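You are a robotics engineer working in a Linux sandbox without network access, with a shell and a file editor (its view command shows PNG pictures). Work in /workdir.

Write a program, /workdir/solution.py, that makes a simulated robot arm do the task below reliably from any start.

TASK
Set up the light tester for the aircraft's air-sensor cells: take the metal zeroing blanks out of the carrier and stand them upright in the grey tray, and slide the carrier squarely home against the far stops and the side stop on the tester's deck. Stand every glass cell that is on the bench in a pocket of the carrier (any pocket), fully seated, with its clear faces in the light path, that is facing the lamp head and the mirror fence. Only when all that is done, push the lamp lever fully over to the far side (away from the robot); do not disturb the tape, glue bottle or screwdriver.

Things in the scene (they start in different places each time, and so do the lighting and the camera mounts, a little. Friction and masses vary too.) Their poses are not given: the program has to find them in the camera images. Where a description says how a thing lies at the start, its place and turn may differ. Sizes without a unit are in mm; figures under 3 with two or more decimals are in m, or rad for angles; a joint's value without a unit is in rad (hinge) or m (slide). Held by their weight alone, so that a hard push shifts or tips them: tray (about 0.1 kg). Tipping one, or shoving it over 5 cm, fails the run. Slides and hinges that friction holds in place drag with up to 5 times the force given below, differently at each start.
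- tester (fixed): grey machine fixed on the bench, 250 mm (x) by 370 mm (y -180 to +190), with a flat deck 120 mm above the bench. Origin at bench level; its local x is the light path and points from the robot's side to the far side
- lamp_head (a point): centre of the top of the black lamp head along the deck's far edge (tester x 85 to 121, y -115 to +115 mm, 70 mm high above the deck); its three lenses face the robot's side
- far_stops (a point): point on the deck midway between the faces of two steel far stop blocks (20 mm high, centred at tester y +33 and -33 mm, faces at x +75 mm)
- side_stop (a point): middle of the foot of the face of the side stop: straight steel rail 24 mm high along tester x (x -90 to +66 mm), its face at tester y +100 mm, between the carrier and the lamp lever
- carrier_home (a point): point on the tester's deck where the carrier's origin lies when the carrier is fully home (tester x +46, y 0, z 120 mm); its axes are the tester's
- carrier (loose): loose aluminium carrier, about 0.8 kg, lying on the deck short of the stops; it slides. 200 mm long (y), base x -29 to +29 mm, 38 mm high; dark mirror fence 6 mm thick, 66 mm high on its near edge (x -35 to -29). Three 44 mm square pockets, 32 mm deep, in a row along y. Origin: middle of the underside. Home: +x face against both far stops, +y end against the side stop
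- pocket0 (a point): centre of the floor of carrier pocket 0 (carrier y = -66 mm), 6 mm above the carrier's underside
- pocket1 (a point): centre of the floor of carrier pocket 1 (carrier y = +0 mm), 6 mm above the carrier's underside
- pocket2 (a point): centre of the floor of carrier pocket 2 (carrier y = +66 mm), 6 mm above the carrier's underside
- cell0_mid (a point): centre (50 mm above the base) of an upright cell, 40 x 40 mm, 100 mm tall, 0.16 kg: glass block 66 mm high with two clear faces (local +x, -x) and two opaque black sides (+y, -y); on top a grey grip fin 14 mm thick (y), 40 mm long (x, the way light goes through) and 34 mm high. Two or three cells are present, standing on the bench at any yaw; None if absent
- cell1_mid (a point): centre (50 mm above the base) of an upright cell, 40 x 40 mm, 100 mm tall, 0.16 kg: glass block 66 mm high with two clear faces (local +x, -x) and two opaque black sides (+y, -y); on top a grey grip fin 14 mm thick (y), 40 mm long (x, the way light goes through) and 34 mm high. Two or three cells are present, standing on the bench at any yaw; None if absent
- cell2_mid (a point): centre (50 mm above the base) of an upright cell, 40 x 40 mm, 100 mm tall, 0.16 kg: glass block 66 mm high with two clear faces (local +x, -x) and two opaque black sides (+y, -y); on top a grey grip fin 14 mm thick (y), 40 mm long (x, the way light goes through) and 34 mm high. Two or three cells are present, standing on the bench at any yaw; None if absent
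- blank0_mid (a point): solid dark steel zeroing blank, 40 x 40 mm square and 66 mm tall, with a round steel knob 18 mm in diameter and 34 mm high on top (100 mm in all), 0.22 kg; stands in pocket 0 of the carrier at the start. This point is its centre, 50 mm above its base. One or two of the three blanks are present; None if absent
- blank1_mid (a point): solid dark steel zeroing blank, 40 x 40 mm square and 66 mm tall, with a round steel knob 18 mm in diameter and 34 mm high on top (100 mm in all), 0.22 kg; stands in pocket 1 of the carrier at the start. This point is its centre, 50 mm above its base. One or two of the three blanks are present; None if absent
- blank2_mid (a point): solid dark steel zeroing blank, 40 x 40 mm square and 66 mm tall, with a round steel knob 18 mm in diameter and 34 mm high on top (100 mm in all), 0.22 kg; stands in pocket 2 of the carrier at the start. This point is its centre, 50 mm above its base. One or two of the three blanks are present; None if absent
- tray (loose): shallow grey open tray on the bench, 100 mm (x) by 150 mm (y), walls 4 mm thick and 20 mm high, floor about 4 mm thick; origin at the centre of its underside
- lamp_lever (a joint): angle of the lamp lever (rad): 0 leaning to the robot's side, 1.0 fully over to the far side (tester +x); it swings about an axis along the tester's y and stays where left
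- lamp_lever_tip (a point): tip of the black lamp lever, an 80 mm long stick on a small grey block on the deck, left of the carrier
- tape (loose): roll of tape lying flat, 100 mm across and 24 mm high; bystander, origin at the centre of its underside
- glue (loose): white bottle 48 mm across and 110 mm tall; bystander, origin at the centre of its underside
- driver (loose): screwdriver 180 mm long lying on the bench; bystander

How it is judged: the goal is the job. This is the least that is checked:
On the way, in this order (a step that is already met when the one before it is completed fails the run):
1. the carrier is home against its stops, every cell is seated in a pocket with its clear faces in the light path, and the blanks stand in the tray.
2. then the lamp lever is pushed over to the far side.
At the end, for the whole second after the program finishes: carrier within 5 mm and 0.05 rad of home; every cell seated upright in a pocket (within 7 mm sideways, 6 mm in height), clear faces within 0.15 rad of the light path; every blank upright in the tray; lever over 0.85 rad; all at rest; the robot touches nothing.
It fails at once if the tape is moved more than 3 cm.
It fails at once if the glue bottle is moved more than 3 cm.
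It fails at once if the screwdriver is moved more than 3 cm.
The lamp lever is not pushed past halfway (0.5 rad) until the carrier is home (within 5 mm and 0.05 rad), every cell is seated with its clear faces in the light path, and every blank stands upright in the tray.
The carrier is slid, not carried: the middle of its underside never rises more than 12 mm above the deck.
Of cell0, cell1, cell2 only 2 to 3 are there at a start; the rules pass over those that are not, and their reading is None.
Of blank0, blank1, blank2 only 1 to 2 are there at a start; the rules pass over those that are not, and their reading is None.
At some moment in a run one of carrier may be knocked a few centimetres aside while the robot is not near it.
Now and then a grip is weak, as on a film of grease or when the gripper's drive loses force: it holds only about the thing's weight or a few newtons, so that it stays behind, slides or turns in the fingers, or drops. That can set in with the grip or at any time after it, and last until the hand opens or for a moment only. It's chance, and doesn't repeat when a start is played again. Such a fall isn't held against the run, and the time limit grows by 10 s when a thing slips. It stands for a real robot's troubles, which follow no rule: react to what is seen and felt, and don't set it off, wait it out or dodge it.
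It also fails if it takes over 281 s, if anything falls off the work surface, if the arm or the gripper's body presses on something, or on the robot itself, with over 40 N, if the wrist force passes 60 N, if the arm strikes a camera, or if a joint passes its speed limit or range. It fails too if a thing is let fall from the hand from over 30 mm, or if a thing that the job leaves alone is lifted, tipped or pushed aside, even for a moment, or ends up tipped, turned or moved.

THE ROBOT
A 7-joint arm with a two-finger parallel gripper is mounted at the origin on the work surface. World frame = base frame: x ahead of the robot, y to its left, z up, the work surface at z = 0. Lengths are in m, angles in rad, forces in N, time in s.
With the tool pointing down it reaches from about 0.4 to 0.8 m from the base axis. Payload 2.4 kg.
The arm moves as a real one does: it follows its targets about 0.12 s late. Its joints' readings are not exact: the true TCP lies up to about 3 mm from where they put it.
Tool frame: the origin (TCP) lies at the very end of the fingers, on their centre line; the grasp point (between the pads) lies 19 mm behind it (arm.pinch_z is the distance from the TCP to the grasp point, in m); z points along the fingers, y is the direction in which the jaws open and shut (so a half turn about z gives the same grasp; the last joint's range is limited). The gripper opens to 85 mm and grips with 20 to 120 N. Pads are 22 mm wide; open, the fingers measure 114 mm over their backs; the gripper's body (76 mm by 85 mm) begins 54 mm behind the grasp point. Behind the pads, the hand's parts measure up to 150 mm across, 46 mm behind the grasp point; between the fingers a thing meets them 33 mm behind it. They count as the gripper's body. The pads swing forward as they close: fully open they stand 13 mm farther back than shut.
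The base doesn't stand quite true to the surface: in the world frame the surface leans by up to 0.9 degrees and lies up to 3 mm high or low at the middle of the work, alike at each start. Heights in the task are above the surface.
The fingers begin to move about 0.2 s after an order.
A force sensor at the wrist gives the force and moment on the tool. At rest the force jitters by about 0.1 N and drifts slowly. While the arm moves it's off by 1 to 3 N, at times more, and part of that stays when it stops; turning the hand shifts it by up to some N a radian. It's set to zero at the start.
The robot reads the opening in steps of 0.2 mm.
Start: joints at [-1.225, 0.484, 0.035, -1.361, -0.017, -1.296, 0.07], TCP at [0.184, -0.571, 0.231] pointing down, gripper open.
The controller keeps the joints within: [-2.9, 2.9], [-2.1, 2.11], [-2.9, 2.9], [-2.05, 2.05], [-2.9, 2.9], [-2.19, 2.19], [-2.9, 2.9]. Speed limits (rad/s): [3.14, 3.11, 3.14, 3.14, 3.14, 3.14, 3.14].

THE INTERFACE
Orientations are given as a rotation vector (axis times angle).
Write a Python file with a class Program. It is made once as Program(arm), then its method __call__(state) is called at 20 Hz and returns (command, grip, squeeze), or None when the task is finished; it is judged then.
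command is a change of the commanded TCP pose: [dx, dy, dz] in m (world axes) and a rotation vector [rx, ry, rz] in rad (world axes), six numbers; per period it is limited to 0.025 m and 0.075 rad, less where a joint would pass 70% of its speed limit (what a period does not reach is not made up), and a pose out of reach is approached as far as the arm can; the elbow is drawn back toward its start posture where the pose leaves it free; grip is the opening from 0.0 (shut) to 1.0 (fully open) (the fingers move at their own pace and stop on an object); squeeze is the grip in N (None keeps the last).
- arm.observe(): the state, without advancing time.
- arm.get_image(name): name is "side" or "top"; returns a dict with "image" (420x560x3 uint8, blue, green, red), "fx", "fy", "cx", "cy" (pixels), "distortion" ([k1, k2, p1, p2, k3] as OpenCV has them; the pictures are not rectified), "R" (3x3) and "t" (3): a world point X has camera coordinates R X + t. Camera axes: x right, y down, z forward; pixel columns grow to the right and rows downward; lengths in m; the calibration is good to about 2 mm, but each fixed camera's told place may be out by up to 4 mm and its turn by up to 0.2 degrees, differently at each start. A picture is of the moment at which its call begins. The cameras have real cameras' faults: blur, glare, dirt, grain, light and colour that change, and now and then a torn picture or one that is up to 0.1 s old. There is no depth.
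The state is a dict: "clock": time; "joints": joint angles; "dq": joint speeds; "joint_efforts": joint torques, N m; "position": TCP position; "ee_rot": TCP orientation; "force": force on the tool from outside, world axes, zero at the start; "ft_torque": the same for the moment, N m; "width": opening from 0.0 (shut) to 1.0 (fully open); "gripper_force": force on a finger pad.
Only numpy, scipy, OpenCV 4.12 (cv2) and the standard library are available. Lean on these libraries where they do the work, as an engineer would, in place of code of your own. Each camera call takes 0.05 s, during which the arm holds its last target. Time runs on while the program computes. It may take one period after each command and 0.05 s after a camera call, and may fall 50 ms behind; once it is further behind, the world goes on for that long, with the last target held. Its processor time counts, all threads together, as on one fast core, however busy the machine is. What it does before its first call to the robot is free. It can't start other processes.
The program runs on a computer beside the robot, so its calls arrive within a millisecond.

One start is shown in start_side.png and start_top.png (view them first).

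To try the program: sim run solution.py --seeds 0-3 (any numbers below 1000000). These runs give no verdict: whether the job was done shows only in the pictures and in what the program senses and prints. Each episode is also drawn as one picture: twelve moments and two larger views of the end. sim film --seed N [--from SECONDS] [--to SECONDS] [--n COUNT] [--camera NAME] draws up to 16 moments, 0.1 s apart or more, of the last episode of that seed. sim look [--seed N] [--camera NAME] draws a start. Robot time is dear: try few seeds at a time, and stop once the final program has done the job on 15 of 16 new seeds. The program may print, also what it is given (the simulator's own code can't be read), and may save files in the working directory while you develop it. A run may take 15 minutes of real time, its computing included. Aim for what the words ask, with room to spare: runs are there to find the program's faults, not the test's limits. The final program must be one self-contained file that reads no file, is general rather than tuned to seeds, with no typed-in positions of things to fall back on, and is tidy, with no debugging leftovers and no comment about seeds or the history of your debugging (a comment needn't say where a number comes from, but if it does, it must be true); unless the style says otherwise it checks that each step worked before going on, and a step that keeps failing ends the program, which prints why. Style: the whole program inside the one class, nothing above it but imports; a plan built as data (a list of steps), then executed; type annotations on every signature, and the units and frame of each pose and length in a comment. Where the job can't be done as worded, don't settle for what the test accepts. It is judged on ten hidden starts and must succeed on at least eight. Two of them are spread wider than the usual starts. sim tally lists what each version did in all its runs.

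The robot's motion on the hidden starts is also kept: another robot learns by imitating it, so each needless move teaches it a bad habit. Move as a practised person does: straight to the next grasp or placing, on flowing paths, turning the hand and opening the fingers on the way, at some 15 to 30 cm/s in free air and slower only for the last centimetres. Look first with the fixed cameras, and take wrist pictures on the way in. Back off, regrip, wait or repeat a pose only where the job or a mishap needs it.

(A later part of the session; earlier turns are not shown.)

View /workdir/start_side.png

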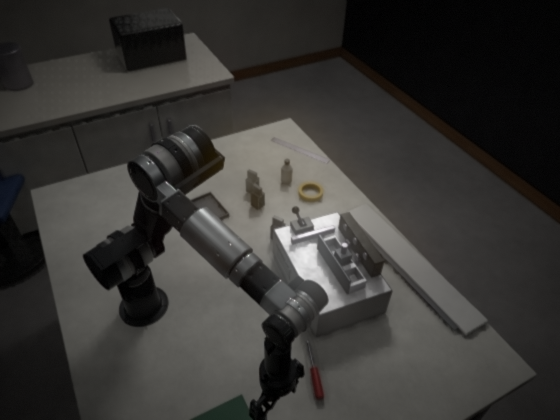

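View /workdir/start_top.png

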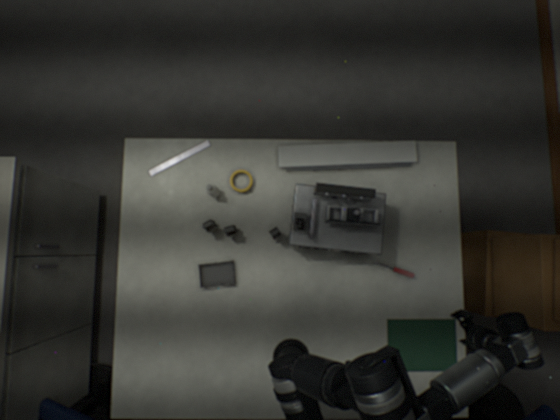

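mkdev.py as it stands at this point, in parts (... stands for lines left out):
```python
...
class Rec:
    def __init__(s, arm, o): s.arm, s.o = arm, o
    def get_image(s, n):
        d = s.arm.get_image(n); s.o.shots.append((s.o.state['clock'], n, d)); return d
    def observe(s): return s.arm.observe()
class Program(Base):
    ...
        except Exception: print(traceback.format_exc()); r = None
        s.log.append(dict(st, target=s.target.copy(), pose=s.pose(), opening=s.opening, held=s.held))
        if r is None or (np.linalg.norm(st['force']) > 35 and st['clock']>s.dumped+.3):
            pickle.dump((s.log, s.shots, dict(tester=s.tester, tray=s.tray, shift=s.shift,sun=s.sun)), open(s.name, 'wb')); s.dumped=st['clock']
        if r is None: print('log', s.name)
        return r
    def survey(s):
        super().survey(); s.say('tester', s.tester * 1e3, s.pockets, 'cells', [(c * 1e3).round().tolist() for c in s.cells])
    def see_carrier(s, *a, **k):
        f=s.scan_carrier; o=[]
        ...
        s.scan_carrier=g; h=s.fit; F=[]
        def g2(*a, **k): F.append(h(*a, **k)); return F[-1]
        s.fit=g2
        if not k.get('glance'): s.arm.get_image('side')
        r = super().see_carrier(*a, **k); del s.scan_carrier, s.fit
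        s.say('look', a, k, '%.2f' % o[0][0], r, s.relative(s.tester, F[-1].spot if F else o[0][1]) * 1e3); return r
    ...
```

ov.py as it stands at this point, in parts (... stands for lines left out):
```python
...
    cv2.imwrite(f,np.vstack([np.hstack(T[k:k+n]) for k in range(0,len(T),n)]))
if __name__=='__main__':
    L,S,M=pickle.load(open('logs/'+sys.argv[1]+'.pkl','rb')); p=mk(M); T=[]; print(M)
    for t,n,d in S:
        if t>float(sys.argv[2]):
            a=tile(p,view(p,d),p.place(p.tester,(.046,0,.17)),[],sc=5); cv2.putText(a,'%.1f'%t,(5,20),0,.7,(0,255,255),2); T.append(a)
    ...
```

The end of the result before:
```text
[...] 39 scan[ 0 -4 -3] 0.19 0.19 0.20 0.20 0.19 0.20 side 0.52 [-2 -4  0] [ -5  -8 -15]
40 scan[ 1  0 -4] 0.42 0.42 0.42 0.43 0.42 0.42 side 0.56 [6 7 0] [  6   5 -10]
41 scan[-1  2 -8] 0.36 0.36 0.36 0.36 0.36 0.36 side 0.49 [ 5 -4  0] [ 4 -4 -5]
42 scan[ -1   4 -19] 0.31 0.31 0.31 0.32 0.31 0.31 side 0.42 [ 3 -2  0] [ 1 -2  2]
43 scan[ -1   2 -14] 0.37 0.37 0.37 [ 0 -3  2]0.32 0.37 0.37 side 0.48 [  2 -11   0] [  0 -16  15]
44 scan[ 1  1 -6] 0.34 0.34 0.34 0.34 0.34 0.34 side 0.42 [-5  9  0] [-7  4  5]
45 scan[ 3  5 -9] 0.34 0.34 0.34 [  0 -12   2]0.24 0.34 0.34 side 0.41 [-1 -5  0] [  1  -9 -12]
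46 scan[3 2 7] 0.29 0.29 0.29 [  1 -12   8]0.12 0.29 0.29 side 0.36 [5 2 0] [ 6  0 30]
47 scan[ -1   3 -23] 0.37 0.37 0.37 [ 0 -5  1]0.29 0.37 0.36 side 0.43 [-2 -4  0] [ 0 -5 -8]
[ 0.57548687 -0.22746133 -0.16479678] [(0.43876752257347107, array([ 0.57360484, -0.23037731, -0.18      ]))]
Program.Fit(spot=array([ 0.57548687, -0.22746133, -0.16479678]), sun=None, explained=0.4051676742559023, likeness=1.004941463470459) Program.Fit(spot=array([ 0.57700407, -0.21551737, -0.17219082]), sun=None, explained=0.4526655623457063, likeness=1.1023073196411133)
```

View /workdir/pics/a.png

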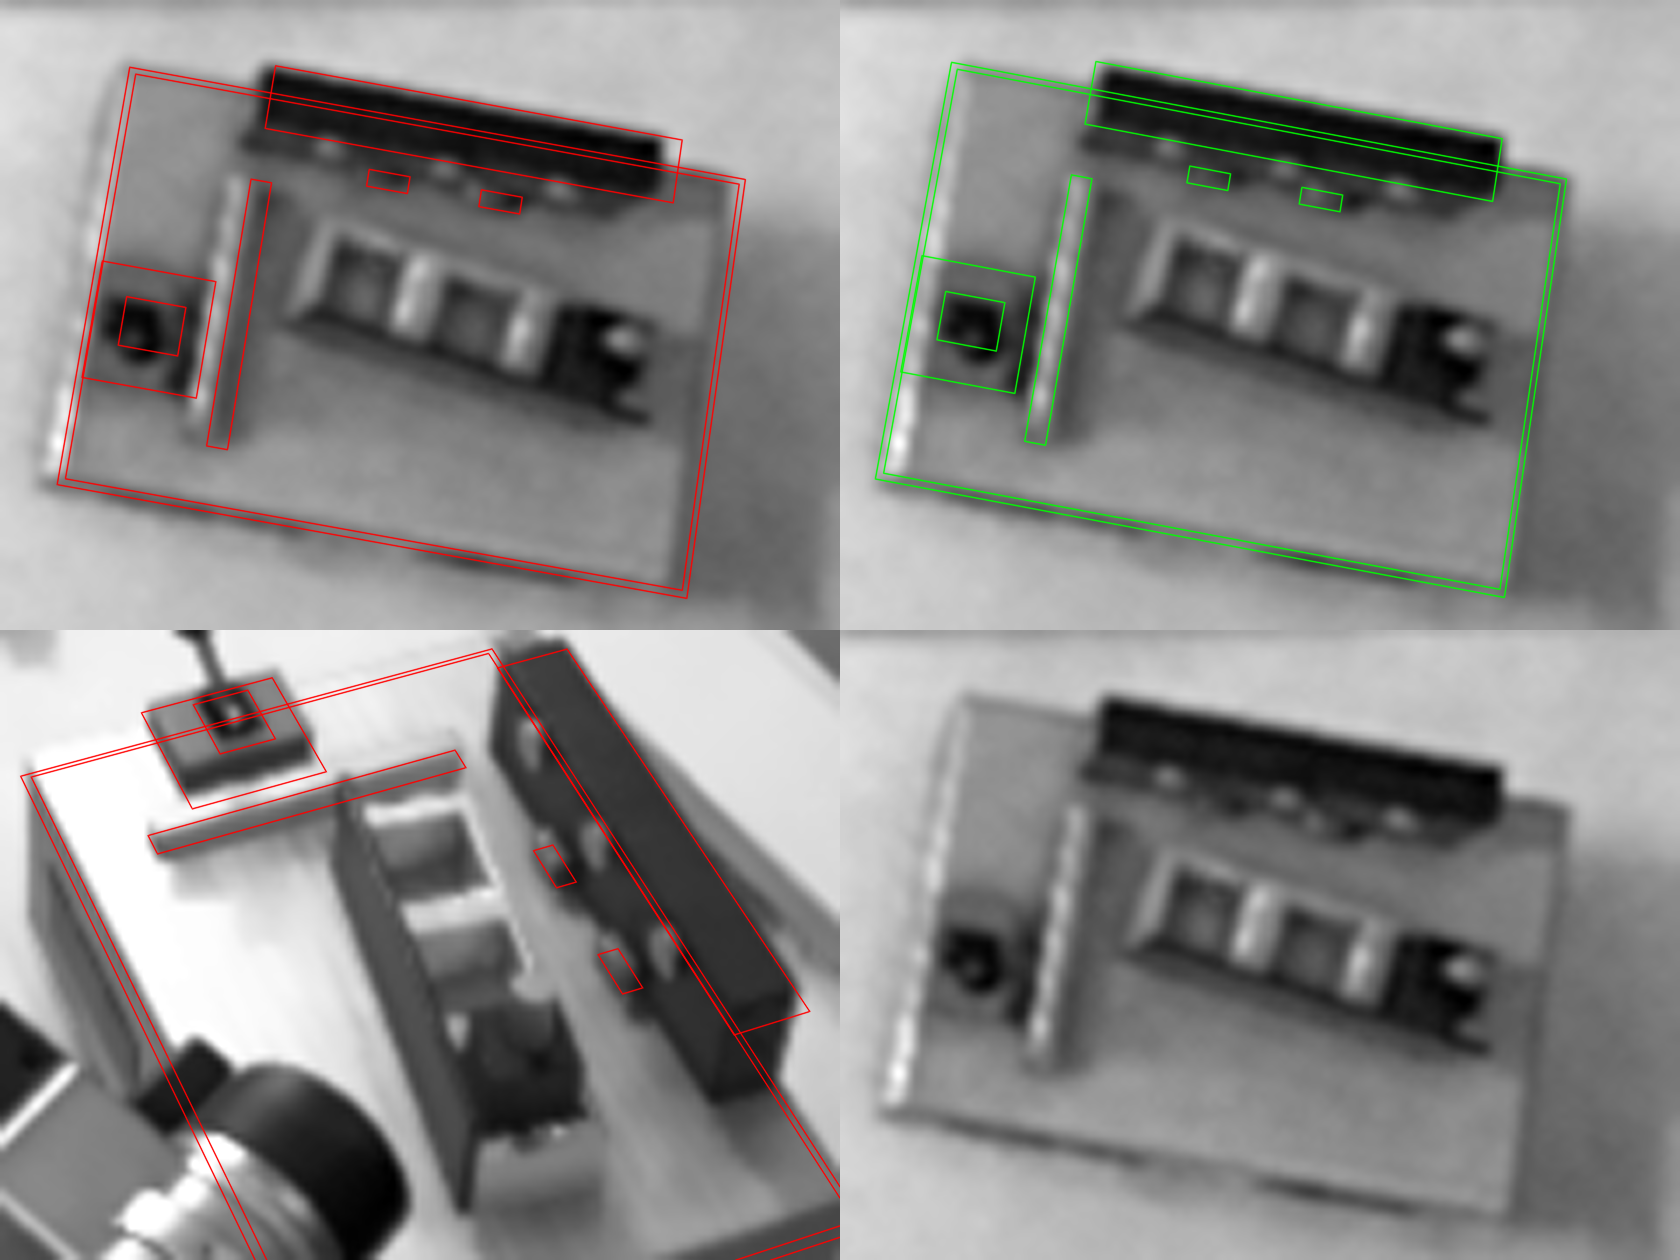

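```bash
cd /workdir; python3 - <<'E'
s=open('solution.py').read()
a=s.index("    def render(");b=s.index("    def scan(")
s=s[:a]+'''    def render(self, view: View, boxes: np.ndarray, spot: np.ndarray, window: np.ndarray,
               sun: np.ndarray | None, scenery: np.ndarray = NOTHING) -> tuple[np.ndarray, ...]:
        """Draws a model in front of `scenery` (boxes of the tester); later boxes hide earlier ones.
        Returns each visible face's pixel coverage and usual shade, and the model's outline.
        With a `sun`, the shadow on the ground counts as one more face."""
        ground = boxes[:, 4].min() / 1000
        corners = np.concatenate((self.corners(scenery, view.tester), self.corners(boxes, spot)))
        boxes = np.concatenate((scenery, boxes))

        def in_window(quads: np.ndarray) -> np.ndarray:
            return ((quads.max(-2) > window[:2]) & (quads.min(-2) < window[2:])).all(-1)

        quads = self.project(view, corners)[:, self.FACES]
        hollow = boxes[:, 8] > 0
        shown = ((self.winding(quads) < 0) ^ hollow[:, None]) & in_window(quads)
        shown[hollow, 0] = True
        layers = self.coverage(quads[shown], window)
        owner, face = np.nonzero(shown)
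        shades = np.where(face == 5 * hollow[owner], boxes[owner, 6], boxes[owner, 7])
        bare = np.ones(layers.shape[1:], np.float32)
        for box in np.unique(owner)[::-1]:
            own = layers[np.searchsorted(owner, box):np.searchsorted(owner, box, "right")]
            if hollow[box]:
                own[1:] *= own[0]
                own[0] = 0
            covered = np.minimum(own.sum(0), 1)
            own *= bare
            bare *= 1 - covered
        outline = layers[owner >= len(scenery)].sum(0)
        if sun is not None:
            quads = self.project(view, corners + (corners[..., 2:] - ground) * (*sun, -1))[:, self.FACES]
            shadow = self.coverage(quads[(self.winding(quads) < 0) & in_window(quads)], window).sum(0)
            layers, shades = np.concatenate((layers, [np.minimum(shadow, 1) * bare])), np.r_[shades, self.SHADOW]
        return layers, shades.astype(np.float32), outline

'''+s[b:]
s=s.replace("""                layers, shades = self.render(view, boxes, spot, window, sun)
                mask = cv2.dilate((layers if sun is None else layers[:-1]).sum(0), np.ones((3, 3)))""","""                layers, shades, outline = self.render(view, boxes, spot, window, sun)
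                mask = cv2.dilate(outline, np.ones((3, 3)))""")
s=s.replace("rounds: int = 8, margin: int = 5) -> Fit:","scenery: np.ndarray = NOTHING, rounds: int = 8, margin: int = 5) -> Fit:")
s=s.replace("        casters = None if sun is None else self.corners(self.TESTER[[0, 5, 7]], self.tester)\n","")
s=s.replace("layers, usual = self.render(view, boxes, values[:3], window, None if sun is None else values[3:], casters)","light = None if sun is None else values[3:]\n            layers, usual, outline = self.render(view, boxes, values[:3], window, light, scenery)")
s=s.replace("(layers if sun is None else layers[:-1]).sum(0)","outline")
s=s.replace("    SHADOW = -.38","    NOTHING = np.empty((0, 9))\n    SHADOW = -.38")
s=s.replace("        detail: np.ndarray  # per pixel: slopes and curvature of the log brightness\n","        detail: np.ndarray  # per pixel: slopes and curvature of the log brightness\n        tester: np.ndarray  # the tester's spot as this camera has it\n")
s=s.replace("self.detail(np.log(grey + 10)))","self.detail(np.log(grey + 10)),\n                         self.tester if camera == \"top\" else self.tester_from_side)")
s=s.replace("self.tester = self.carrier = self.tray = np.zeros(3)  # spots","self.tester = self.carrier = self.tray = np.zeros(3)  # spots\n        self.tester_from_side = np.zeros(3)  # the tester's spot as the side camera has it")
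s=s.replace("spot, s, rounds=0","spot, s, self.TESTER[[0, 5, 7]], rounds=0").replace("sites[0], sun, margin","sites[0], sun, self.TESTER[[0, 5, 7]], margin").replace("spot, self.sun, rounds=6","spot, self.sun, self.TESTER[[0, 5, 7]], rounds=6")
s=s.replace("""        self.tester = self.fit(top, self.TESTER, spot, rounds=12).spot
""","""        spot = self.scan(top, self.TESTER[2:], [spot[:2]], 5, spot[2] + np.arange(-2, 3) * .02, floor=.1)[0][1]
        fits = [self.fit(top, self.TESTER, spot + (0, dy, 0)) for dy in (-.007, 0, .007)]
        top.tester = self.tester = max(fits, key=lambda fit: fit.explained).spot
""")
open('solution.py','w').write(s)
E
cat > t7.py <<'E'
from off import *
from scipy.optimize import minimize
IDS=list(range(0,48,2))
D={}
def prep(i):
    p=Program(Arm(i)); top=p.look('top',6); side=p.look('side',2); t=p.fit(top,p.TESTER,B[i][0]+[.001,0,0]).spot
    s=p.scan(side,p.TESTER[[5,6,4,7]],[t[:2]],5,[t[2]],floor=.02)[0][1]; s=p.fit(side,p.TESTER[[5,6,4,7]],s).spot
    return p,top,side,t,s
def ev(a):
    i,M=a
    p,top,side,t,s=D[i]
    return p.fit(top,M,t,rounds=3).explained,p.fit(side,M[[5,6,4,3,2,7]],s,rounds=3).explained
for i in IDS: D[i]=prep(i)
P=Pool(4); M=Program.TESTER.copy()
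f=lambda M:np.mean(P.map(ev,[(i,M) for i in IDS]),0)
best=f(M); print(best)
for step in (3,3,1.5):
  for ch in ([(5,0,1)],[(5,1,1)],[(5,2,1)],[(5,3,1)],[(5,5,1),(6,4,1)],[(6,0,1)],[(6,1,1)],[(6,2,1)],[(6,3,1)],[(6,5,1)],[(4,3,1)],[(2,2,-1),(2,3,1),(3,2,-1),(3,3,1)],[(1,0,-1),(1,1,1),(1,2,-1),(1,3,1)]):
    for sg in(1,-1):
        N=M.copy()
        for r,c,k in ch: N[r,c]+=sg*step*k
        v=f(N)
        if v.sum()>best.sum(): M,best=N,v; break
  print(best); print(M[:,:6])
E
time python3 t7.py
```

```text
[0.34027466 0.19189284]
[0.34421572 0.1951586 ]
[[-125.  125. -180.  190.    0.  118.]
 [-121.  121. -176.  186.  119.  120.]
 [  75.   85.  -48.  -18.  120.  140.]
 [  75.   85.   18.   48.  120.  140.]
 [ -90.   66.  100.  112.  120.  144.]
 [ -64.    7.  119.  185.  120.  142.]
 [ -44.  -19.  138.  172.  142.  153.]
 [  85.  121. -115.  115.  120.  190.]]
[0.3483783  0.19368767]
[[-125.  125. -180.  190.    0.  118.]
 [-121.  121. -176.  186.  119.  120.]
 [  75.   85.  -51.  -15.  120.  140.]
 [  75.   85.   15.   51.  120.  140.]
 [ -90.   66.  100.  115.  120.  144.]
 [ -64.    7.  116.  185.  120.  139.]
 [ -44.  -16.  138.  172.  139.  153.]
 [  85.  121. -115.  115.  120.  190.]]
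[0.34878575 0.19473753]
[[-125.   125.  -180.   190.     0.   118. ]
 [-121.   121.  -176.   186.   119.   120. ]
 [  75.    85.   -52.5  -13.5  120.   140. ]
 [  75.    85.    13.5   52.5  120.   140. ]
 [ -90.    66.   100.   113.5  120.   144. ]
 [ -62.5    7.   114.5  185.   120.   140.5]
 [ -44.   -17.5  138.   173.5  140.5  151.5]
 [  85.   121.  -115.   115.   120.   190. ]]

real	0m34.011s
user	1m54.635s
sys	0m0.963s
```

```bash
cd /workdir; cat > edit.py <<'EOF'
s=open('solution.py').read()
def between(a,b,new):
    global s
    i=s.index(a); j=s.index(b,i); s=s[:i]+new+s[j:]
def rep(a,b):
    global s
    assert a in s,a
    s=s.replace(a,b)
rep("(75, 85, -45, -21,","(75, 85, -48, -18,"); rep("(75, 85, 21, 45,","(75, 85, 18, 48,")
rep("(-64, 4, 122, 188, 120, 142","(-64, 6, 120, 186, 120, 141"); rep("(-44, -16, 138, 172, 142, 156","(-44, -16, 138, 172, 141, 153")
rep('''    # ---- Box models.''','''    @dataclass(eq=False)
    class Thing:
        """A cell or blank that is loose: neither where the job wants it nor in the hand."""

        kind: str
        spot: np.ndarray  # if lying, the yaw points from its base to its fin or knob
        ground: float = 0.  # height of what it rests on, m
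        lying: bool = False

    # ---- Box models.''')
rep('''    BOTTLE = ''','''    LYING = {
        "cell": (np.array([(-50, 16, -20, 20, 0, 40, -.8, -.6, 0), (16, 50, -20, 20, 13, 27, -.45, -.7, 0)]),
                 np.array([(16, 50, -7, 7, 0, 40, -.45, -.7, 0), (-50, 16, -20, 20, 0, 40, -.75, -.7, 0),
                           (-42, 8, -14, 14, 40, 40, -.5, -.5, 0)])),
        "blank": (np.array([(16, 50, -8, 8, 11, 29, -.3, -.5, 0), (-50, 16, -20, 20, 0, 40, -.7, -.75, 0)]),)}
    BOTTLE = ''')
rep("POCKET_FLOOR, POCKET_RIM, TRAY_FLOOR = .126, .158, .004","DECK, POCKET_FLOOR, POCKET_RIM, TRAY_FLOOR = .12, .126, .158, .004")
between("        self.held: str | None","        self.lenses","""        self.held: str | None = None  # kind of the thing in the hand
        self.origin: Program.Thing | None = None  # how that thing stood before it was taken
        self.lost: Program.Thing | None = None  # a thing to look for, and its last known place
        self.forces: deque[np.ndarray] = deque(maxlen=9)  # latest wrist forces, world axes, N
""")
rep("from collections import Counter","from collections import Counter, deque")
between("        self.cells: list","        self.pockets:","        self.loose: list[Program.Thing] = []\n")
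rep("        self.homed = False\n        self.job","        self.first_view: Program.View | None = None\n        self.homed = self.lamp_on = False\n        self.job")
rep("        self.state = state\n","        self.state = state\n        self.forces.append(state[\"force\"])\n")
between("    def make_plan(","    # ------------------------------------------------------------------ motion",'''    def make_plan(self) -> list[tuple[Callable[..., Motion], tuple]]:
        """What is left to do, as a list of (step, arguments)."""
        fallen = [thing for thing in self.loose if thing.lying]
        if fallen:
            return [(self.stand_up, (fallen[0],))]
        plan: list[tuple[Callable[..., Program.Motion], tuple]] = []
        cells = [thing for thing in self.loose if thing.kind == "cell"]
        # The middle pocket is filled last, so that its cell is a handle for a knocked carrier.
        free = [i for i in (0, 2, 1) if self.pockets[i] != "cell"]
        if self.held == "blank":
            plan += [(self.stand_in_tray, ())]
        elif self.held == "cell":
            plan += [(self.seat_cell, (free.pop(-1 - len(cells)),))]
        for blank in (thing for thing in self.loose if thing.kind == "blank"):
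            plan += [(self.pick_up, (blank,)), (self.stand_in_tray, ())]
        for pocket in (i for i in range(3) if self.pockets[i] == "blank"):
            plan += [(self.take_from_pocket, (pocket,)), (self.stand_in_tray, ())]
        if not self.homed and "cell" not in self.pockets and self.held != "cell":
            plan += [(self.home_empty_carrier, ())]
        for cell, pocket in zip(cells, free[len(free) - len(cells):]):
            plan += [(self.pick_up, (cell,)), (self.seat_cell, (pocket,))]
        return plan + [(self.home_full_carrier, ()), (self.switch_on, ())]

    def work(self) -> Motion:
        """Looks, then runs the plan; after a mishap it looks again and plans the rest anew."""
        failures: Counter[str] = Counter()
        while not (self.lamp_on and self.homed):
            name = "look"
            try:
                if self.first_view is None:
                    self.survey()
                else:
                    yield from self.recover()
                for step, arguments in self.make_plan():
                    name = step.__name__
                    yield from step(*arguments)
            except self.Mishap as mishap:
                failures[name] += 1
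                print(f"{self.state['clock']:.1f} s, {name}: {mishap}")
                if failures[name] >= self.TRIES:
                    print(f"Stopping: {name} has failed {self.TRIES} times.")
                    return
        print("Done: blanks in the tray, cells seated, carrier home, lamp on.")

    # ------------------------------------------------------------------ the steps

    def take_from_pocket(self, pocket: int) -> Motion:
        """Goes to the carrier and grips the blank or cell that stands in a pocket."""
        kind = self.pockets[pocket]
        self.next_opening = self.HANDLE[kind] + .028
        yield from self.visit_carrier(pocket, self.POCKET_FLOOR + self.HOLD)
        self.pockets[pocket] = None
        spot = np.r_[self.place(self.carrier, (0, self.POCKETS[pocket])), self.carrier[2]]
        yield from self.grasp(self.Thing(kind, spot, self.POCKET_FLOOR))

    def pick_up(self, thing: Thing) -> Motion:
        """Goes to an upright loose thing and grips its fin or knob."""
        cramped = self.near_tester(thing.spot[:2], .085)
        self.next_opening = self.HANDLE[thing.kind] + (.024 if cramped else .038)
        symmetry = np.pi if thing.kind == "cell" else np.pi / 2
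        yaw = self.nearest_yaw(thing.spot[2], self.tester[2] + .2, symmetry)
        self.loose.remove(thing)
        self.lost = thing
        yield from self.travel(self.at(thing.spot, (0, 0), thing.ground + self.HOLD, yaw))
        yield from self.grasp(thing, look=thing.kind == "cell" and not self.near_tester(thing.spot[:2], .03))

    def stand_in_tray(self) -> Motion:
        """Stands the held blank in the tray."""
        yaw = self.nearest_yaw(self.tray[2], self.target[3], np.pi / 2)
        down = self.at(self.tray, (0, self.slots[0]), self.TRAY_FLOOR + self.HOLD, yaw)
        yield from self.travel(down + .03 * self.UP, self.TRAVEL)
        yield from self.lower(down[2])
        self.filled.append(self.place(self.tray, (0, self.slots.pop(0))))
        before = self.carrier
        yield from self.release(look=True)
        # The closing jaws drew the carrier to where the arm has it, which shows the camera's error.
        drawn = self.relative(before, self.carrier)
        if np.hypot(*drawn[:2]) < .011 and not self.homed:
            error = drawn[1] + np.clip(drawn[1], -self.CELL_PLAY[1], self.CELL_PLAY[1])
            self.shift = self.shift - self.turned((0, error), before[2])

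    def home_empty_carrier(self) -> Motion:
        """Slides the carrier home with the shut fingers in its middle pocket."""
        self.next_opening = 0.
        yield from self.visit_carrier(1, self.POCKET_RIM + .004)
        if (yield from self.move([(self.at_height(self.POCKET_RIM - .018), self.CAREFUL, 0)], self.landed())):
            # The fingers are on a wall between pockets: aim to the side where they tipped the wrist.
            side = yield from self.feel_contact(0.)
            self.shift = self.shift - self.turned((0, .005 * np.sign(side[1])), self.target[3])
            raise self.Mishap("the fingers landed on the carrier")
        felt = yield from self.slide_home(self.FINGER_PLAY)
        self.shift = felt - self.carrier[:2]

    def seat_cell(self, pocket: int) -> Motion:
        """Carries the held cell to a pocket and seats it."""
        yield from self.visit_carrier(pocket, self.POCKET_RIM + self.HOLD + .005)
        if not (yield from self.insert()):
            origin = self.origin
            if origin.ground == 0:
                down = self.at(origin.spot, (0, 0), self.HOLD, self.nearest_yaw(origin.spot[2], self.target[3], np.pi))
                yield from self.travel(down + .03 * self.UP, self.TRAVEL)
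                yield from self.lower(down[2])
                yield from self.release()
                self.lost = origin
            raise self.Mishap("the cell does not go into its pocket")
        short = self.pose()[2] - self.POCKET_FLOOR - self.HOLD
        if pocket == 1 and not self.homed and short < .006:
            yield from self.slide_home(self.CELL_PLAY)
        yield from self.release()
        if short > .006:
            self.lost = self.Thing("cell", self.pose()[[0, 1, 3]] - (*self.shift, 0))
            raise self.Mishap(f"the cell stopped {short * 1000:.0f} mm early")
        self.pockets[pocket] = "cell"

    def home_full_carrier(self) -> Motion:
        """Slides the carrier back home by its middle cell, if it has been knocked aside."""
        if self.homed:
            return
        if self.pockets[1] != "cell":
            raise self.Mishap("there is no cell in the middle pocket to slide the carrier by")
        yield from self.take_from_pocket(1)
        try:
            yield from self.slide_home(self.CELL_PLAY)
        finally:
            self.pockets[1], self.held, self.lost = "cell", None, None
        yield from self.release()

    def switch_on(self) -> Motion:
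        """Pushes the lamp lever over, checking before and after that the carrier is home."""
        def behind_ball(angle: float, gap: float = 0.) -> np.ndarray:
            """The pose with the fingers' side `gap` (m) short of the ball at a lever angle (rad)."""
            x, y, z = self.LEVER_PIVOT + .08 * np.array((np.sin(angle - .5), 0, np.cos(angle - .5)))
            return self.at(self.tester, (x - .022 - gap, y), z - .014, self.tester[2])

        def check_carrier() -> None:
            self.see_carrier()
            if not self.homed:
                raise self.Mishap("the carrier has been knocked aside")

        clear = behind_ball(1, .02) + .06 * self.UP
        if self.lamp_on:
            yield from self.travel(clear)
        else:
            self.next_opening = 0.
            yield from self.travel(behind_ball(0, .011))
            check_carrier()
            arc = [(behind_ball(angle), .04 if angle < .1 else .08, .005) for angle in (0, .05, .3, .5, .7, .9)]
            self.mark_force()
            if (yield from self.move(arc, self.bumped(40.))):
                raise self.Mishap("the lever does not move")
            # The lever's own drag is the baseline for feeling its end stop.
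            self.mark_force()
            end = yield from self.press(self.turned((1, 0), self.tester[2]), .025)
            if end is None:
                raise self.Mishap("the lever did not meet its end stop")
            self.lamp_on = True
            yield from self.move([(behind_ball(1, .012), self.NEAR, .01), (clear, self.NEAR, 0)])
        check_carrier()

    def stand_up(self, thing: Thing) -> Motion:
        """Takes a fallen thing with the hand leaning one way and stands it on a clear patch of the
        bench with the hand leaning the other way."""
        def holding(spot: np.ndarray, height: float, yaw: float, pitch: float) -> np.ndarray:
            """The pose that has the grasp point at `height` (m) over `spot`."""
            tip = -self.arm.pinch_z * np.array((np.sin(pitch), np.cos(pitch)))
            return self.at(np.r_[spot[:2], yaw], (tip[0], 0), height + tip[1], yaw) + (0, 0, 0, 0, pitch)

        patch = self.clear_patch()
        yaw = self.nearest_yaw(thing.spot[2], np.arctan2(thing.spot[1], thing.spot[0]), np.pi)
        sense = np.sign(np.cos(yaw - thing.spot[2]))
        grip = holding(self.place(thing.spot, (-.007, 0)), thing.ground + .027, yaw, sense * self.LEAN)
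        self.loose.remove(thing)
        self.lost, self.next_opening = thing, .066
        yield from self.travel(grip + .045 * self.UP)
        if (yield from self.move([(grip, self.CAREFUL, 0)], self.landed())):
            raise self.Mishap(f"the fingers landed beside the fallen {thing.kind}")
        yield from self.grasp(thing)
        # The hand leans along the circle round the robot's base, where the wrist has most freedom.
        yaw = self.nearest_yaw(patch[2] + (np.pi if sense > 0 else 0), np.arctan2(patch[1], patch[0]), 2 * np.pi)
        down = holding(patch, .043, yaw, sense * (self.LEAN - np.pi / 2))
        above = np.r_[down[:2], .2, yaw, 0]
        yield from self.move(self.route(above) + [(above, self.TRAVEL, .04), (down + .04 * self.UP, self.TRAVEL, 0)])
        yield from self.lower(down[2])
        yield from self.release()
        self.lost = self.Thing(thing.kind, patch)
        back = self.target + np.r_[self.turned((.045, 0), patch[2]), .025, 0, 0]
        yield from self.move([(back, self.NEAR, .02), (back + .09 * self.UP, self.TRAVEL, .03), (above, self.TRAVEL, 0)])

    def recover(self) -> Motion:
        """Moves out of the cameras' way and finds the carrier and any lost thing again."""
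        if self.held is None and self.lost is not None:
            self.opening = max(self.opening, min(self.gap() + .016, self.JAW_SPAN))
            yield from self.pause(7)
        left, right = self.at(self.tester, (-.05, .45), .2, 0), self.at(self.tester, (-.05, -.1), .29, 0)
        lookouts = [left]
        if self.lost is not None and self.relative(self.tester, self.lost.spot)[1] > .2:
            lookouts.insert(0, right)
        elif self.lost is not None:
            on_tester = self.near_tester(self.lost.spot[:2], 0)
            lookouts = [left, right] if on_tester else [left]
        for lookout in lookouts:
            yield from self.travel(lookout + (self.HOLD if self.held else 0) * self.UP, self.TRAVEL)
            yield from self.pause(3)
            if self.lost is None:
                self.see_carrier()
            if self.lost is None or self.find_lost(carrier_in_sight=lookout is left):
                self.lost = None
                return
        raise self.Mishap(f"the {self.lost.kind} is not to be found")

    # ------------------------------------------------------------------ parts of steps

    def visit_carrier(self, pocket: int, height: float) -> Motion:
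        """Travels to `height` (m) over a pocket, with a glance on the way in case of a knock."""
        def goal() -> np.ndarray:
            return self.at(self.carrier, (0, self.POCKETS[pocket]), height, self.carrier[2])

        def near() -> bool:
            return bool(np.linalg.norm(self.pose()[:2] - self.carrier[:2]) < .2)

        due = not near()

        def knocked() -> bool:
            nonlocal due
            if not (due and near()):
                return False
            due = False
            return self.see_carrier(glance=True)

        if (yield from self.travel(goal(), watch=knocked)):
            yield from self.travel(goal())

    def slide_home(self, play: np.ndarray) -> Motion:
        """Slides the carrier home with what is in its middle pocket, which has `play` (m) to the
        walls. Returns the carrier's origin as the arm felt it (bench frame x, y in m)."""
        yaw = self.tester[2]
        offset = np.maximum(self.HOME + play - (.008, .007), self.relative(self.tester, self.carrier)[:2])
        short = self.at(self.tester, offset, self.target[2] + .001, yaw)
        self.mark_force()
        yield from self.move([(short, .07, 0)], self.bumped(20.))
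        corner = np.zeros(2)
        for axis in self.turned((1, 0), yaw), self.turned((0, 1), yaw):
            contact = yield from self.press(axis, .03)
            if contact is None:
                raise self.Mishap("the carrier did not meet its stop")
            corner += axis * (contact[:2] @ axis)
        felt, home = corner - self.turned(play, yaw), self.place(self.tester, self.HOME)
        self.target[:2] = corner - self.turned((.0015, .0015), yaw)
        yield from self.pause(2)
        if np.hypot(*(felt - self.shift - home)) > .014:
            raise self.Mishap("the carrier stuck short of home")
        self.carrier, self.homed = np.r_[home, yaw], True
        return felt

    def insert(self) -> Motion:
        """Lowers the held cell into the pocket below; returns whether it went in. Each landing on
        the rim narrows down where the pocket is, and the next try is at the likeliest place."""
        rim, floor, aim = self.POCKET_RIM + self.HOLD, self.POCKET_FLOOR + self.HOLD, self.target.copy()
        grid = np.stack(np.meshgrid(*[np.arange(-20, 21) * .0005] * 2, indexing="ij"), -1)  # hand frame, m
        spread = (.0025, .0012) if self.homed else (.003, .0025)
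        belief = (1 + ((grid / spread) ** 2).sum(-1) / 3) ** -2.5
        offset = np.zeros(2)
        for _ in range(9):
            legs = [(self.at_height(rim - .004), .02, 0), (self.at_height(floor + .005), .06, 0),
                    (self.at_height(floor - .005), self.TOUCH, 0)]
            yield from self.move(legs, self.landed())
            if self.pose()[2] < rim - .005:
                if abs(offset[1]) > .003 or abs(offset[0]) > .005:
                    self.homed = False
                if not self.homed:
                    self.carrier = self.carrier + np.r_[self.turned(offset * (.5, 1), aim[3]), 0]
                return True
            contact = yield from self.feel_contact(self.HOLD)
            # The rim bears on the side of the cell that is away from the pocket.
            side = np.sign(offset - grid) * (abs(offset - grid) > self.CELL_PLAY)
            reach = side @ contact - np.where(abs(side).sum(-1) == 1, .017, 0)
            belief = belief * np.where(side.any(-1), np.exp(-.5 * (np.minimum(reach, 0) / .009) ** 2) + .04, .02)
            offset = grid.reshape(-1, 2)[np.argmax(cv2.blur(belief, (7, 7)))]
            print("rim", (self.pose()[2] - rim).round(4), (contact * 1e3).round(), offset * 1e3)
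            above = np.r_[aim[:2] + self.turned(offset, aim[3]), self.target[2], aim[3:]]
            yield from self.move([(above, self.CAREFUL, 0)])
            yield
        return False

    def feel_contact(self, below: float) -> Motion:
        """Lifts off a contact `below` (m) the TCP, and returns where it was (hand frame x, y in m)."""
        def average() -> Program.Motion:
            samples = []
            for _ in range(3):
                yield
                samples.append(np.r_[self.state["force"], self.state["ft_torque"]])
            return np.mean(samples, axis=0)

        self.target[2] -= .0007
        yield from self.pause(2)
        loaded = yield from average()
        self.target[2] += .003
        yield from self.pause(4)
        fx, fy, fz, mx, my, _ = loaded - (yield from average())
        lever = self.SENSOR + below
        return self.turned(np.array((-my - lever * fx, mx - lever * fy)) / max(fz, 1), -self.target[3])

    def lower(self, height: float) -> Motion:
        """Lowers the held thing until it stands, which should be with the TCP at `height` (m)."""
        legs = [(self.at_height(height + .004), .06, 0), (self.at_height(height - .012), self.TOUCH, 0)]
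        if not (yield from self.move(legs, self.landed())):
            print(f"The {self.held} was set down without the ground being felt.")

    def grasp(self, thing: Thing, look: bool = False) -> Motion:
        """Shuts the fingers on a thing and checks by their gap that it is between them."""
        self.opening, self.lost = 0., thing
        yield
        if look:
            self.see_carrier()
        yield from self.pause(2 if look else 4)
        for _ in range(20):
            before = self.gap()
            yield
            if abs(self.gap() - before) < .0003 and self.state["gripper_force"] > 2:
                break
        expected = self.BODY if thing.lying else self.HANDLE[thing.kind]
        if abs(self.gap() - expected) > .004:
            raise self.Mishap(f"the fingers shut to {self.gap() * 1000:.0f} mm, not on the {thing.kind}")
        self.held, self.origin, self.lost = thing.kind, thing, None

    def release(self, look: bool = False) -> Motion:
        """Opens the fingers just clear of the thing they hold."""
        clear = self.gap() + .008
        self.opening, self.held = clear + .014, None
        yield
        if look:
            self.see_carrier()
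        for _ in range(20):
            if self.gap() > clear:
                return
            yield
        raise self.Mishap("the fingers do not open")

''')
between("    def route(","    def trajectory(",'''    def route(self, goal: np.ndarray) -> list[Leg]:
        """Legs from the commanded pose, clear over whatever stands between, to above `goal`."""
        hang = self.HOLD if self.held else 0.
        low, high = self.OVER_BENCH + hang, self.OVER_TESTER + hang
        line = np.linspace(self.target, goal, 60)
        heights = {0: max(low, self.target[2]), 59: max(low, goal[2])}
        over = np.flatnonzero(self.near_tester(line[:, :2], .06))
        if len(over):
            heights.update({i: max(high, heights.get(i, 0)) for i in over[[0, -1]]})
        # Bow out round the robot's base where the straight line would pass too close to it.
        radius = np.linalg.norm(line[:, :2], axis=1)
        inner = int(np.argmin(radius))
        if radius[inner] < min(self.INNER_REACH, radius[0] - .01, radius[-1] - .01):
            line[inner, :2] *= self.INNER_REACH / radius[inner]
            heights[inner] = high
        legs = []
        for index, height in sorted(heights.items()):
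            line[index, 2] = height
            legs.append((line[index], self.TRAVEL, .03 if height >= high and index in (0, 59) else .045))
        return legs

    def travel(self, goal: np.ndarray, last_speed: float = NEAR, watch: Callable[[], bool] | None = None) -> Motion:
        """Goes up, over and down to `goal`, setting the fingers on the way and slowing to
        `last_speed` at the end. Returns True if `watch` cut it short."""
        legs = self.route(goal)
        if legs[-1][0][2] > goal[2] + .05:
            legs.append((goal + .025 * self.UP, self.TRAVEL, 0))
        legs.append((goal, last_speed, 0))
        clear = min(self.target[2] + .035, legs[0][0][2] - .01)
        self.mark_force()
        bumped = self.bumped(20.)

        def guard() -> bool:
            if self.next_opening is not None and self.target[2] > clear:
                self.opening, self.next_opening = self.next_opening, None
            if bumped():
                self.target = self.pose()
                raise self.Mishap("the hand ran into something")
            return watch is not None and watch()

        return (yield from self.move(legs, guard, brake=False))

    def move(self, legs: list[Leg], guard: Callable[[], bool] | None = None, brake: bool = True) -> Motion:
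        """Follows the legs in one flowing motion; returns True if `guard` stopped it.
        With `brake`, the arm is then held where it is, not where it was last sent."""
        for pose in self.trajectory(legs):
            if self.held and self.gap() < .007:
                self.lost = self.Thing(self.held, self.pose()[[0, 1, 3]] - (*self.shift, 0))
                self.held = None
                raise self.Mishap(f"the {self.lost.kind} slipped out of the fingers")
            if guard is not None and guard():
                if brake:
                    self.target[:3] = self.pose()[:3]
                return True
            self.target = pose
            yield
        return False

''')
between("    def press(","    # ------------------------------------------------------------------ senses",'''    def press(self, direction: np.ndarray, reach: float) -> Motion:
        """Creeps along `direction` (bench x, y) until it is firmly resisted. Returns the pose at
        the contact, or None if there was none within `reach` (m)."""
        def met() -> bool:
            return bool((self.free_force - self.state["force"])[:2] @ direction > self.FIRM)

        goal = self.target + np.r_[direction * reach, 0, 0, 0]
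        if not (yield from self.move([(goal, .02, 0)], met)):
            return None
        contact = self.target.copy()
        self.target[:2] -= direction * .0005
        yield from self.pause(2)
        return contact

    def pause(self, periods: int) -> Motion:
        for _ in range(periods):
            yield

    def mark_force(self) -> None:
        """Takes the latest wrist forces as the baseline for feeling contacts."""
        self.free_force = np.median(self.forces, axis=0)

    def bumped(self, force: float) -> Callable[[], bool]:
        """A test for the wrist force being `force` (N) off the baseline."""
        return lambda: bool(np.linalg.norm(self.state["force"] - self.free_force) > force)

    def landed(self) -> Callable[[], bool]:
        """A test for something bearing the hand up, from now on."""
        limit = np.percentile(self.forces, 35, axis=0)[2] + 4.
        return lambda: bool(self.state["force"][2] > limit)

''')
between("    def force(","    def gap(","")
between("    def at_pocket(","    def at_height(","")
between("    def is_home(","    @staticmethod",'''    def near_tester(self, points: np.ndarray, margin: float) -> np.ndarray:
        """Whether points (..., 2; bench frame) are within `margin` (m) of the tester's footprint."""
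        local = self.turned(points - self.tester[:2], -self.tester[2])
        return (abs(local - (0, .005)) < np.array((.125, .185)) + margin).all(-1)

''')
rep("    JAW_SPAN = .085\n","""    BODY = .04  # width of a cell's or blank's block
    JAW_SPAN = .085
    SENSOR = .198  # force sensor to TCP
    INNER_REACH = .43  # least distance from the base axis for travel
    UP = np.array((0, 0, 1, 0, 0))  # added to a pose, raises it
    LEAN = .44  # rad, of the hand when it takes a fallen thing
""")
rep("period (s), grip (N).","period (s), forces (N).")
rep("    SQUEEZE = 20.\n","    SQUEEZE = 20.\n    FIRM = 9.  # more than it takes to slide the full carrier\n")
rep("        self.squeeze = self.SQUEEZE\n",""); rep("self.JAW_SPAN, self.squeeze","self.JAW_SPAN, self.SQUEEZE")
rep("        self.lenses:","        self.free_force = np.zeros(3)  # baseline of the wrist force, world axes, N\n        self.lenses:")
rep("        self.sun: np","        self.filled: list[np.ndarray] = []  # where blanks stand in the tray: bench x, y in m\n        self.sun: np")
rep("""        self.find_blanks(top)
""","""        parts = self.TESTER[[5, 6, 4, 3, 2, 7]]  # from far to near, seen from the side
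        spot = self.scan(side, parts, [self.tester[:2]], 6, [self.tester[2]], floor=.02)[0][1]
        side.tester = self.tester_from_side = np.r_[self.fit(side, parts, spot).spot[:2], self.tester[2]]
""")
rep("""        self.slots = [.032, -.032] if self.pockets.count("blank") > 1 else [0.]
        self.cells = self.find_cells(top, side)
""","""        self.loose = [self.Thing("cell", spot) for spot in self.find_cells(top, side)[::-1]]
        self.find_blanks(top)
        self.slots = [.032, -.032] if self.pockets.count("blank") > 1 else [0.]
        self.first_view = top
""")
rep("self.carrier = self.fit(top, self.carrier_model(self.pockets), spot).spot","self.carrier = self.fit_carrier(top, spot)")
between("    def see_carrier(","    def cell_model(",'''    def fit_carrier(self, view: View, spot: np.ndarray) -> np.ndarray:
        """Refines the carrier's spot in a view."""
        return self.fit(view, self.carrier_model(self.pockets), spot, self.sun, self.TESTER[2:], margin=4).spot

    def see_carrier(self, glance: bool = False) -> bool:
        """Looks where the carrier is now; returns True if it has moved."""
        top = self.look("top", 1)
        score, spot = self.scan_carrier(top, self.pockets)
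        trusted = glance or self.homed or "cell" in self.pockets
        if score < .3 or trusted and np.hypot(*(spot - self.carrier)[:2]) < .012:
            return False
        self.carrier, self.homed = self.fit_carrier(top, spot), False
        return True

    def find_lost(self, carrier_in_sight: bool) -> bool:
        """Looks for the lost thing in the pockets, then standing or lying near its last place."""
        return False

    def clear_patch(self) -> np.ndarray:
        return np.zeros(3)

''')
rep("on_tester = abs(self.relative(self.tester, spot)[:2] - (0, .005)) < (.15, .21)\n            ","")
rep("not on_tester.all() and","not self.near_tester(spot[:2], .025) and")
open('solution.py','w').write(s)
EOF
python3 edit.py; python3 - <<'E'
s=open('/workdir/mkdev.py').read()
s=s.replace("for c in s.cells])","for c in [t.spot for t in s.loose]], 'side-top', s.relative(s.tester,s.tester_from_side)[:2]*1e3)").replace("s.force()","s.state['force']")
s=s.replace("s.shots.append((s.o","s.shots.append((s.o").replace("n, d)); return d","n, d, list(s.o.pockets), s.o.homed)); return d").replace("sun=s.sun)","sun=s.sun,side=s.tester_from_side)")
s=s.replace("if not k.get('glance'): s.arm","s.arm")
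open('/workdir/mkdev.py','w').write(s)
E
sed -i 's/for t,n,d in S:/for t,n,d,*_ in S:/; s/p.tray=M\[.tray.\];/p.tray=M["tray"]; p.tester_from_side=M.get("side");/' ov.py; rm logs/*; python3 mkdev.py; sim run dev.py --seeds 0-3
```

```text
seed 0: ran (29.42 s, 2.62 s of it while the program computed)
  peaks (forces smoothed over 0.04 s; joint_speed as a share of its limit): {'wrist_N': 2.48, 'joint_speed': 0.2}
  printed:
      0.0 tester [ 502.5  -91.6 -195. ] [None, 'blank', 'blank'] cells [[626.0, 184.0, 1023.0], [415.0, 177.0, 2612.0], [473.0, 432.0, 1079.0]] side-top [-9. -8.]
      4.7 look () {'glance': True} 0.70 False [ 14.8 -27.4  80. ]
    7.0 s, stand_in_tray: the blank slipped out of the fingers
    12.1 s, look: the blank is not to be found
    17.4 s, look: the blank is not to be found
    22.8 s, look: the blank is not to be found
    28.1 s, look: the blank is not to be found
    Stopping: look has failed 4 times.
    log /workdir/logs/22648_330.pkl
seed 1: ran (58.28 s, 2.77 s of it while the program computed)
  peaks (forces smoothed over 0.04 s; joint_speed as a share of its limit): {'wrist_N': 19.16, 'joint_speed': 0.26}
  printed:
      0.0 tester [ 546.2 -206.1  176.6] ['blank', None, None] cells [[515.0, 404.0, 1331.0], [645.0, 273.0, 671.0], [533.0, 124.0, 1146.0]] side-top [ -2.6 -14.6]
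      4.5 look () {'glance': True} 0.66 False [  1.5 -42.2   0. ]
      11.2 release blank z 79.4 gap 17.1 F [1.2 4.  4.6]
      11.2 look () {} 0.70 True [  0.3 -37.4 -11.6]
      13.8 look () {'glance': True} 0.59 False [ -1.5 -37.7   0. ]
      18.7 home felt [ 1.6 -7.7] prior [-0.1 -6.5]
      22.3 look () {} 0.60 False [46.4 -0.2  0. ]
      25.2 look () {'glance': True} 0.61 False [46.4 -0.2  0. ]
    rim 0.0021 [-12.  -6.] [4. 0.]
    rim 0.0009 [26.  9.] [-1.5  2. ]
      30.8 release cell z 201.3 gap 13.3 F [0.8 7.1 7.6]
      34.2 look () {} 0.40 False [50.2  2.2 80. ]
      36.6 look () {'glance': True} 0.45 False [46.4  3.1  0. ]
    rim 0.0006 [25.  1.] [-4.  0.]
      40.4 release cell z 201.0 gap 13.5 F [0.1 6.6 7. ]
      43.1 look () {} 0.57 True [ 25.9 -15.1  17. ]
      45.1 look () {'glance': True} 0.56 False [ 26.6 -16.2   0. ]
    rim 0.0016 [27. -3.] [-4.  0.]
      51.8 home felt [10.7 -6.3] prior [ 1.6 -7.7]
      51.8 release cell z 203.8 gap 13.5 F [ 1.6  2.7 -2.1]
      53.8 look () {} 0.45 False [50.2  2.2  0. ]
      56.8 look () {} 0.39 False [50.2  2.2  0. ]
    Done: blanks in the tray, cells seated, carrier home, lamp on.
    log /workdir/logs/22648_4.pkl
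seed 2: ran (44.78 s, 2.63 s of it while the program computed)
  peaks (forces smoothed over 0.04 s; joint_speed as a share of its limit): {'wrist_N': 14.78, 'joint_speed': 0.22}
  printed:
      0.0 tester [ 577.  -216.1 -171.5] ['blank', None, None] cells [[552.0, 372.0, 1587.0], [599.0, 227.0, 1283.0]] side-top [ 4.  -0.1]
      4.5 look () {'glance': True} 0.45 False [  8.5 -32.6 -80. ]
      11.0 release blank z 79.0 gap 16.9 F [-1.7  0.4  8.2]
      11.0 look () {} 0.54 True [   9.   -33.7 -126. ]
      13.6 look () {'glance': True} 0.41 False [  12.6  -32.  -160. ]
      18.0 home felt [-2.7 -4.2] prior [-0.1 -1.2]
      21.9 look () {} 0.47 False [51.8 -1.4  0. ]
      25.0 look () {'glance': True} 0.42 False [55.8 -0.8  0. ]
    rim 0.0054 [20.  7.] [-4.  0.]
      28.5 release cell z 204.7 gap 13.3 F [-1.4  2.2  3.8]
      31.8 look () {} 0.36 False [43.1 -3.2 80. ]
      34.2 look () {'glance': True} 0.40 False [54.9 -1.3  0. ]
    rim 0.0019 [ 31. -10.] [-4.  0.]
      38.4 release cell z 201.3 gap 13.3 F [-0.9  3.4  8.9]
      40.4 look () {} 0.27 False [ 56.1 -29.1   0. ]
      43.4 look () {} 0.28 False [ 38.   23.9 160. ]
    Done: blanks in the tray, cells seated, carrier home, lamp on.
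    log /workdir/logs/22648_162.pkl
seed 3: ran (48.78 s, 2.43 s of it while the program computed)
  peaks (forces smoothed over 0.04 s; joint_speed as a share of its limit): {'wrist_N': 20.91, 'joint_speed': 0.4}
  printed:
      0.0 tester [512.4 -42.   35.9] ['blank', None, None] cells [[392.0, 213.0, 1983.0], [633.0, 256.0, 351.0], [560.0, 304.0, 1811.0]] side-top [ 0.9 -4.1]
      4.7 look () {'glance': True} 0.66 False [ -7.9 -41.3 -80. ]
      10.7 release blank z 79.5 gap 16.9 F [-3.4 -0.9  6.5]
      10.8 look () {} 0.71 True [  -6.4  -40.5 -102.9]
      12.9 look () {'glance': True} 0.71 False [ -8.  -41.5 -80. ]
      17.7 home felt [-1.   0.5] prior [-0.  -0.2]
      20.7 look () {} 0.44 False [47.6  0.3  0. ]
      22.8 look () {'glance': True} 0.42 False [47.6  0.3  0. ]
      25.6 release cell z 207.3 gap 13.3 F [-5.   2.4 22.7]
    25.9 s, seat_cell: the cell stopped 6 mm early
    31.4 s, look: the cell is not to be found
    36.8 s, look: the cell is not to be found
    42.1 s, look: the cell is not to be found
    47.5 s, look: the cell is not to be found
    Stopping: look has failed 4 times.
    log /workdir/logs/22648_141.pkl
seed 0 drawn, picture: /workdir/pics/film_59_0.png
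seed 1 drawn, picture: /workdir/pics/film_59_1.png
seed 2 drawn, picture: /workdir/pics/film_59_2.png
seed 3 drawn, picture: /workdir/pics/film_59_3.png
4 run
```

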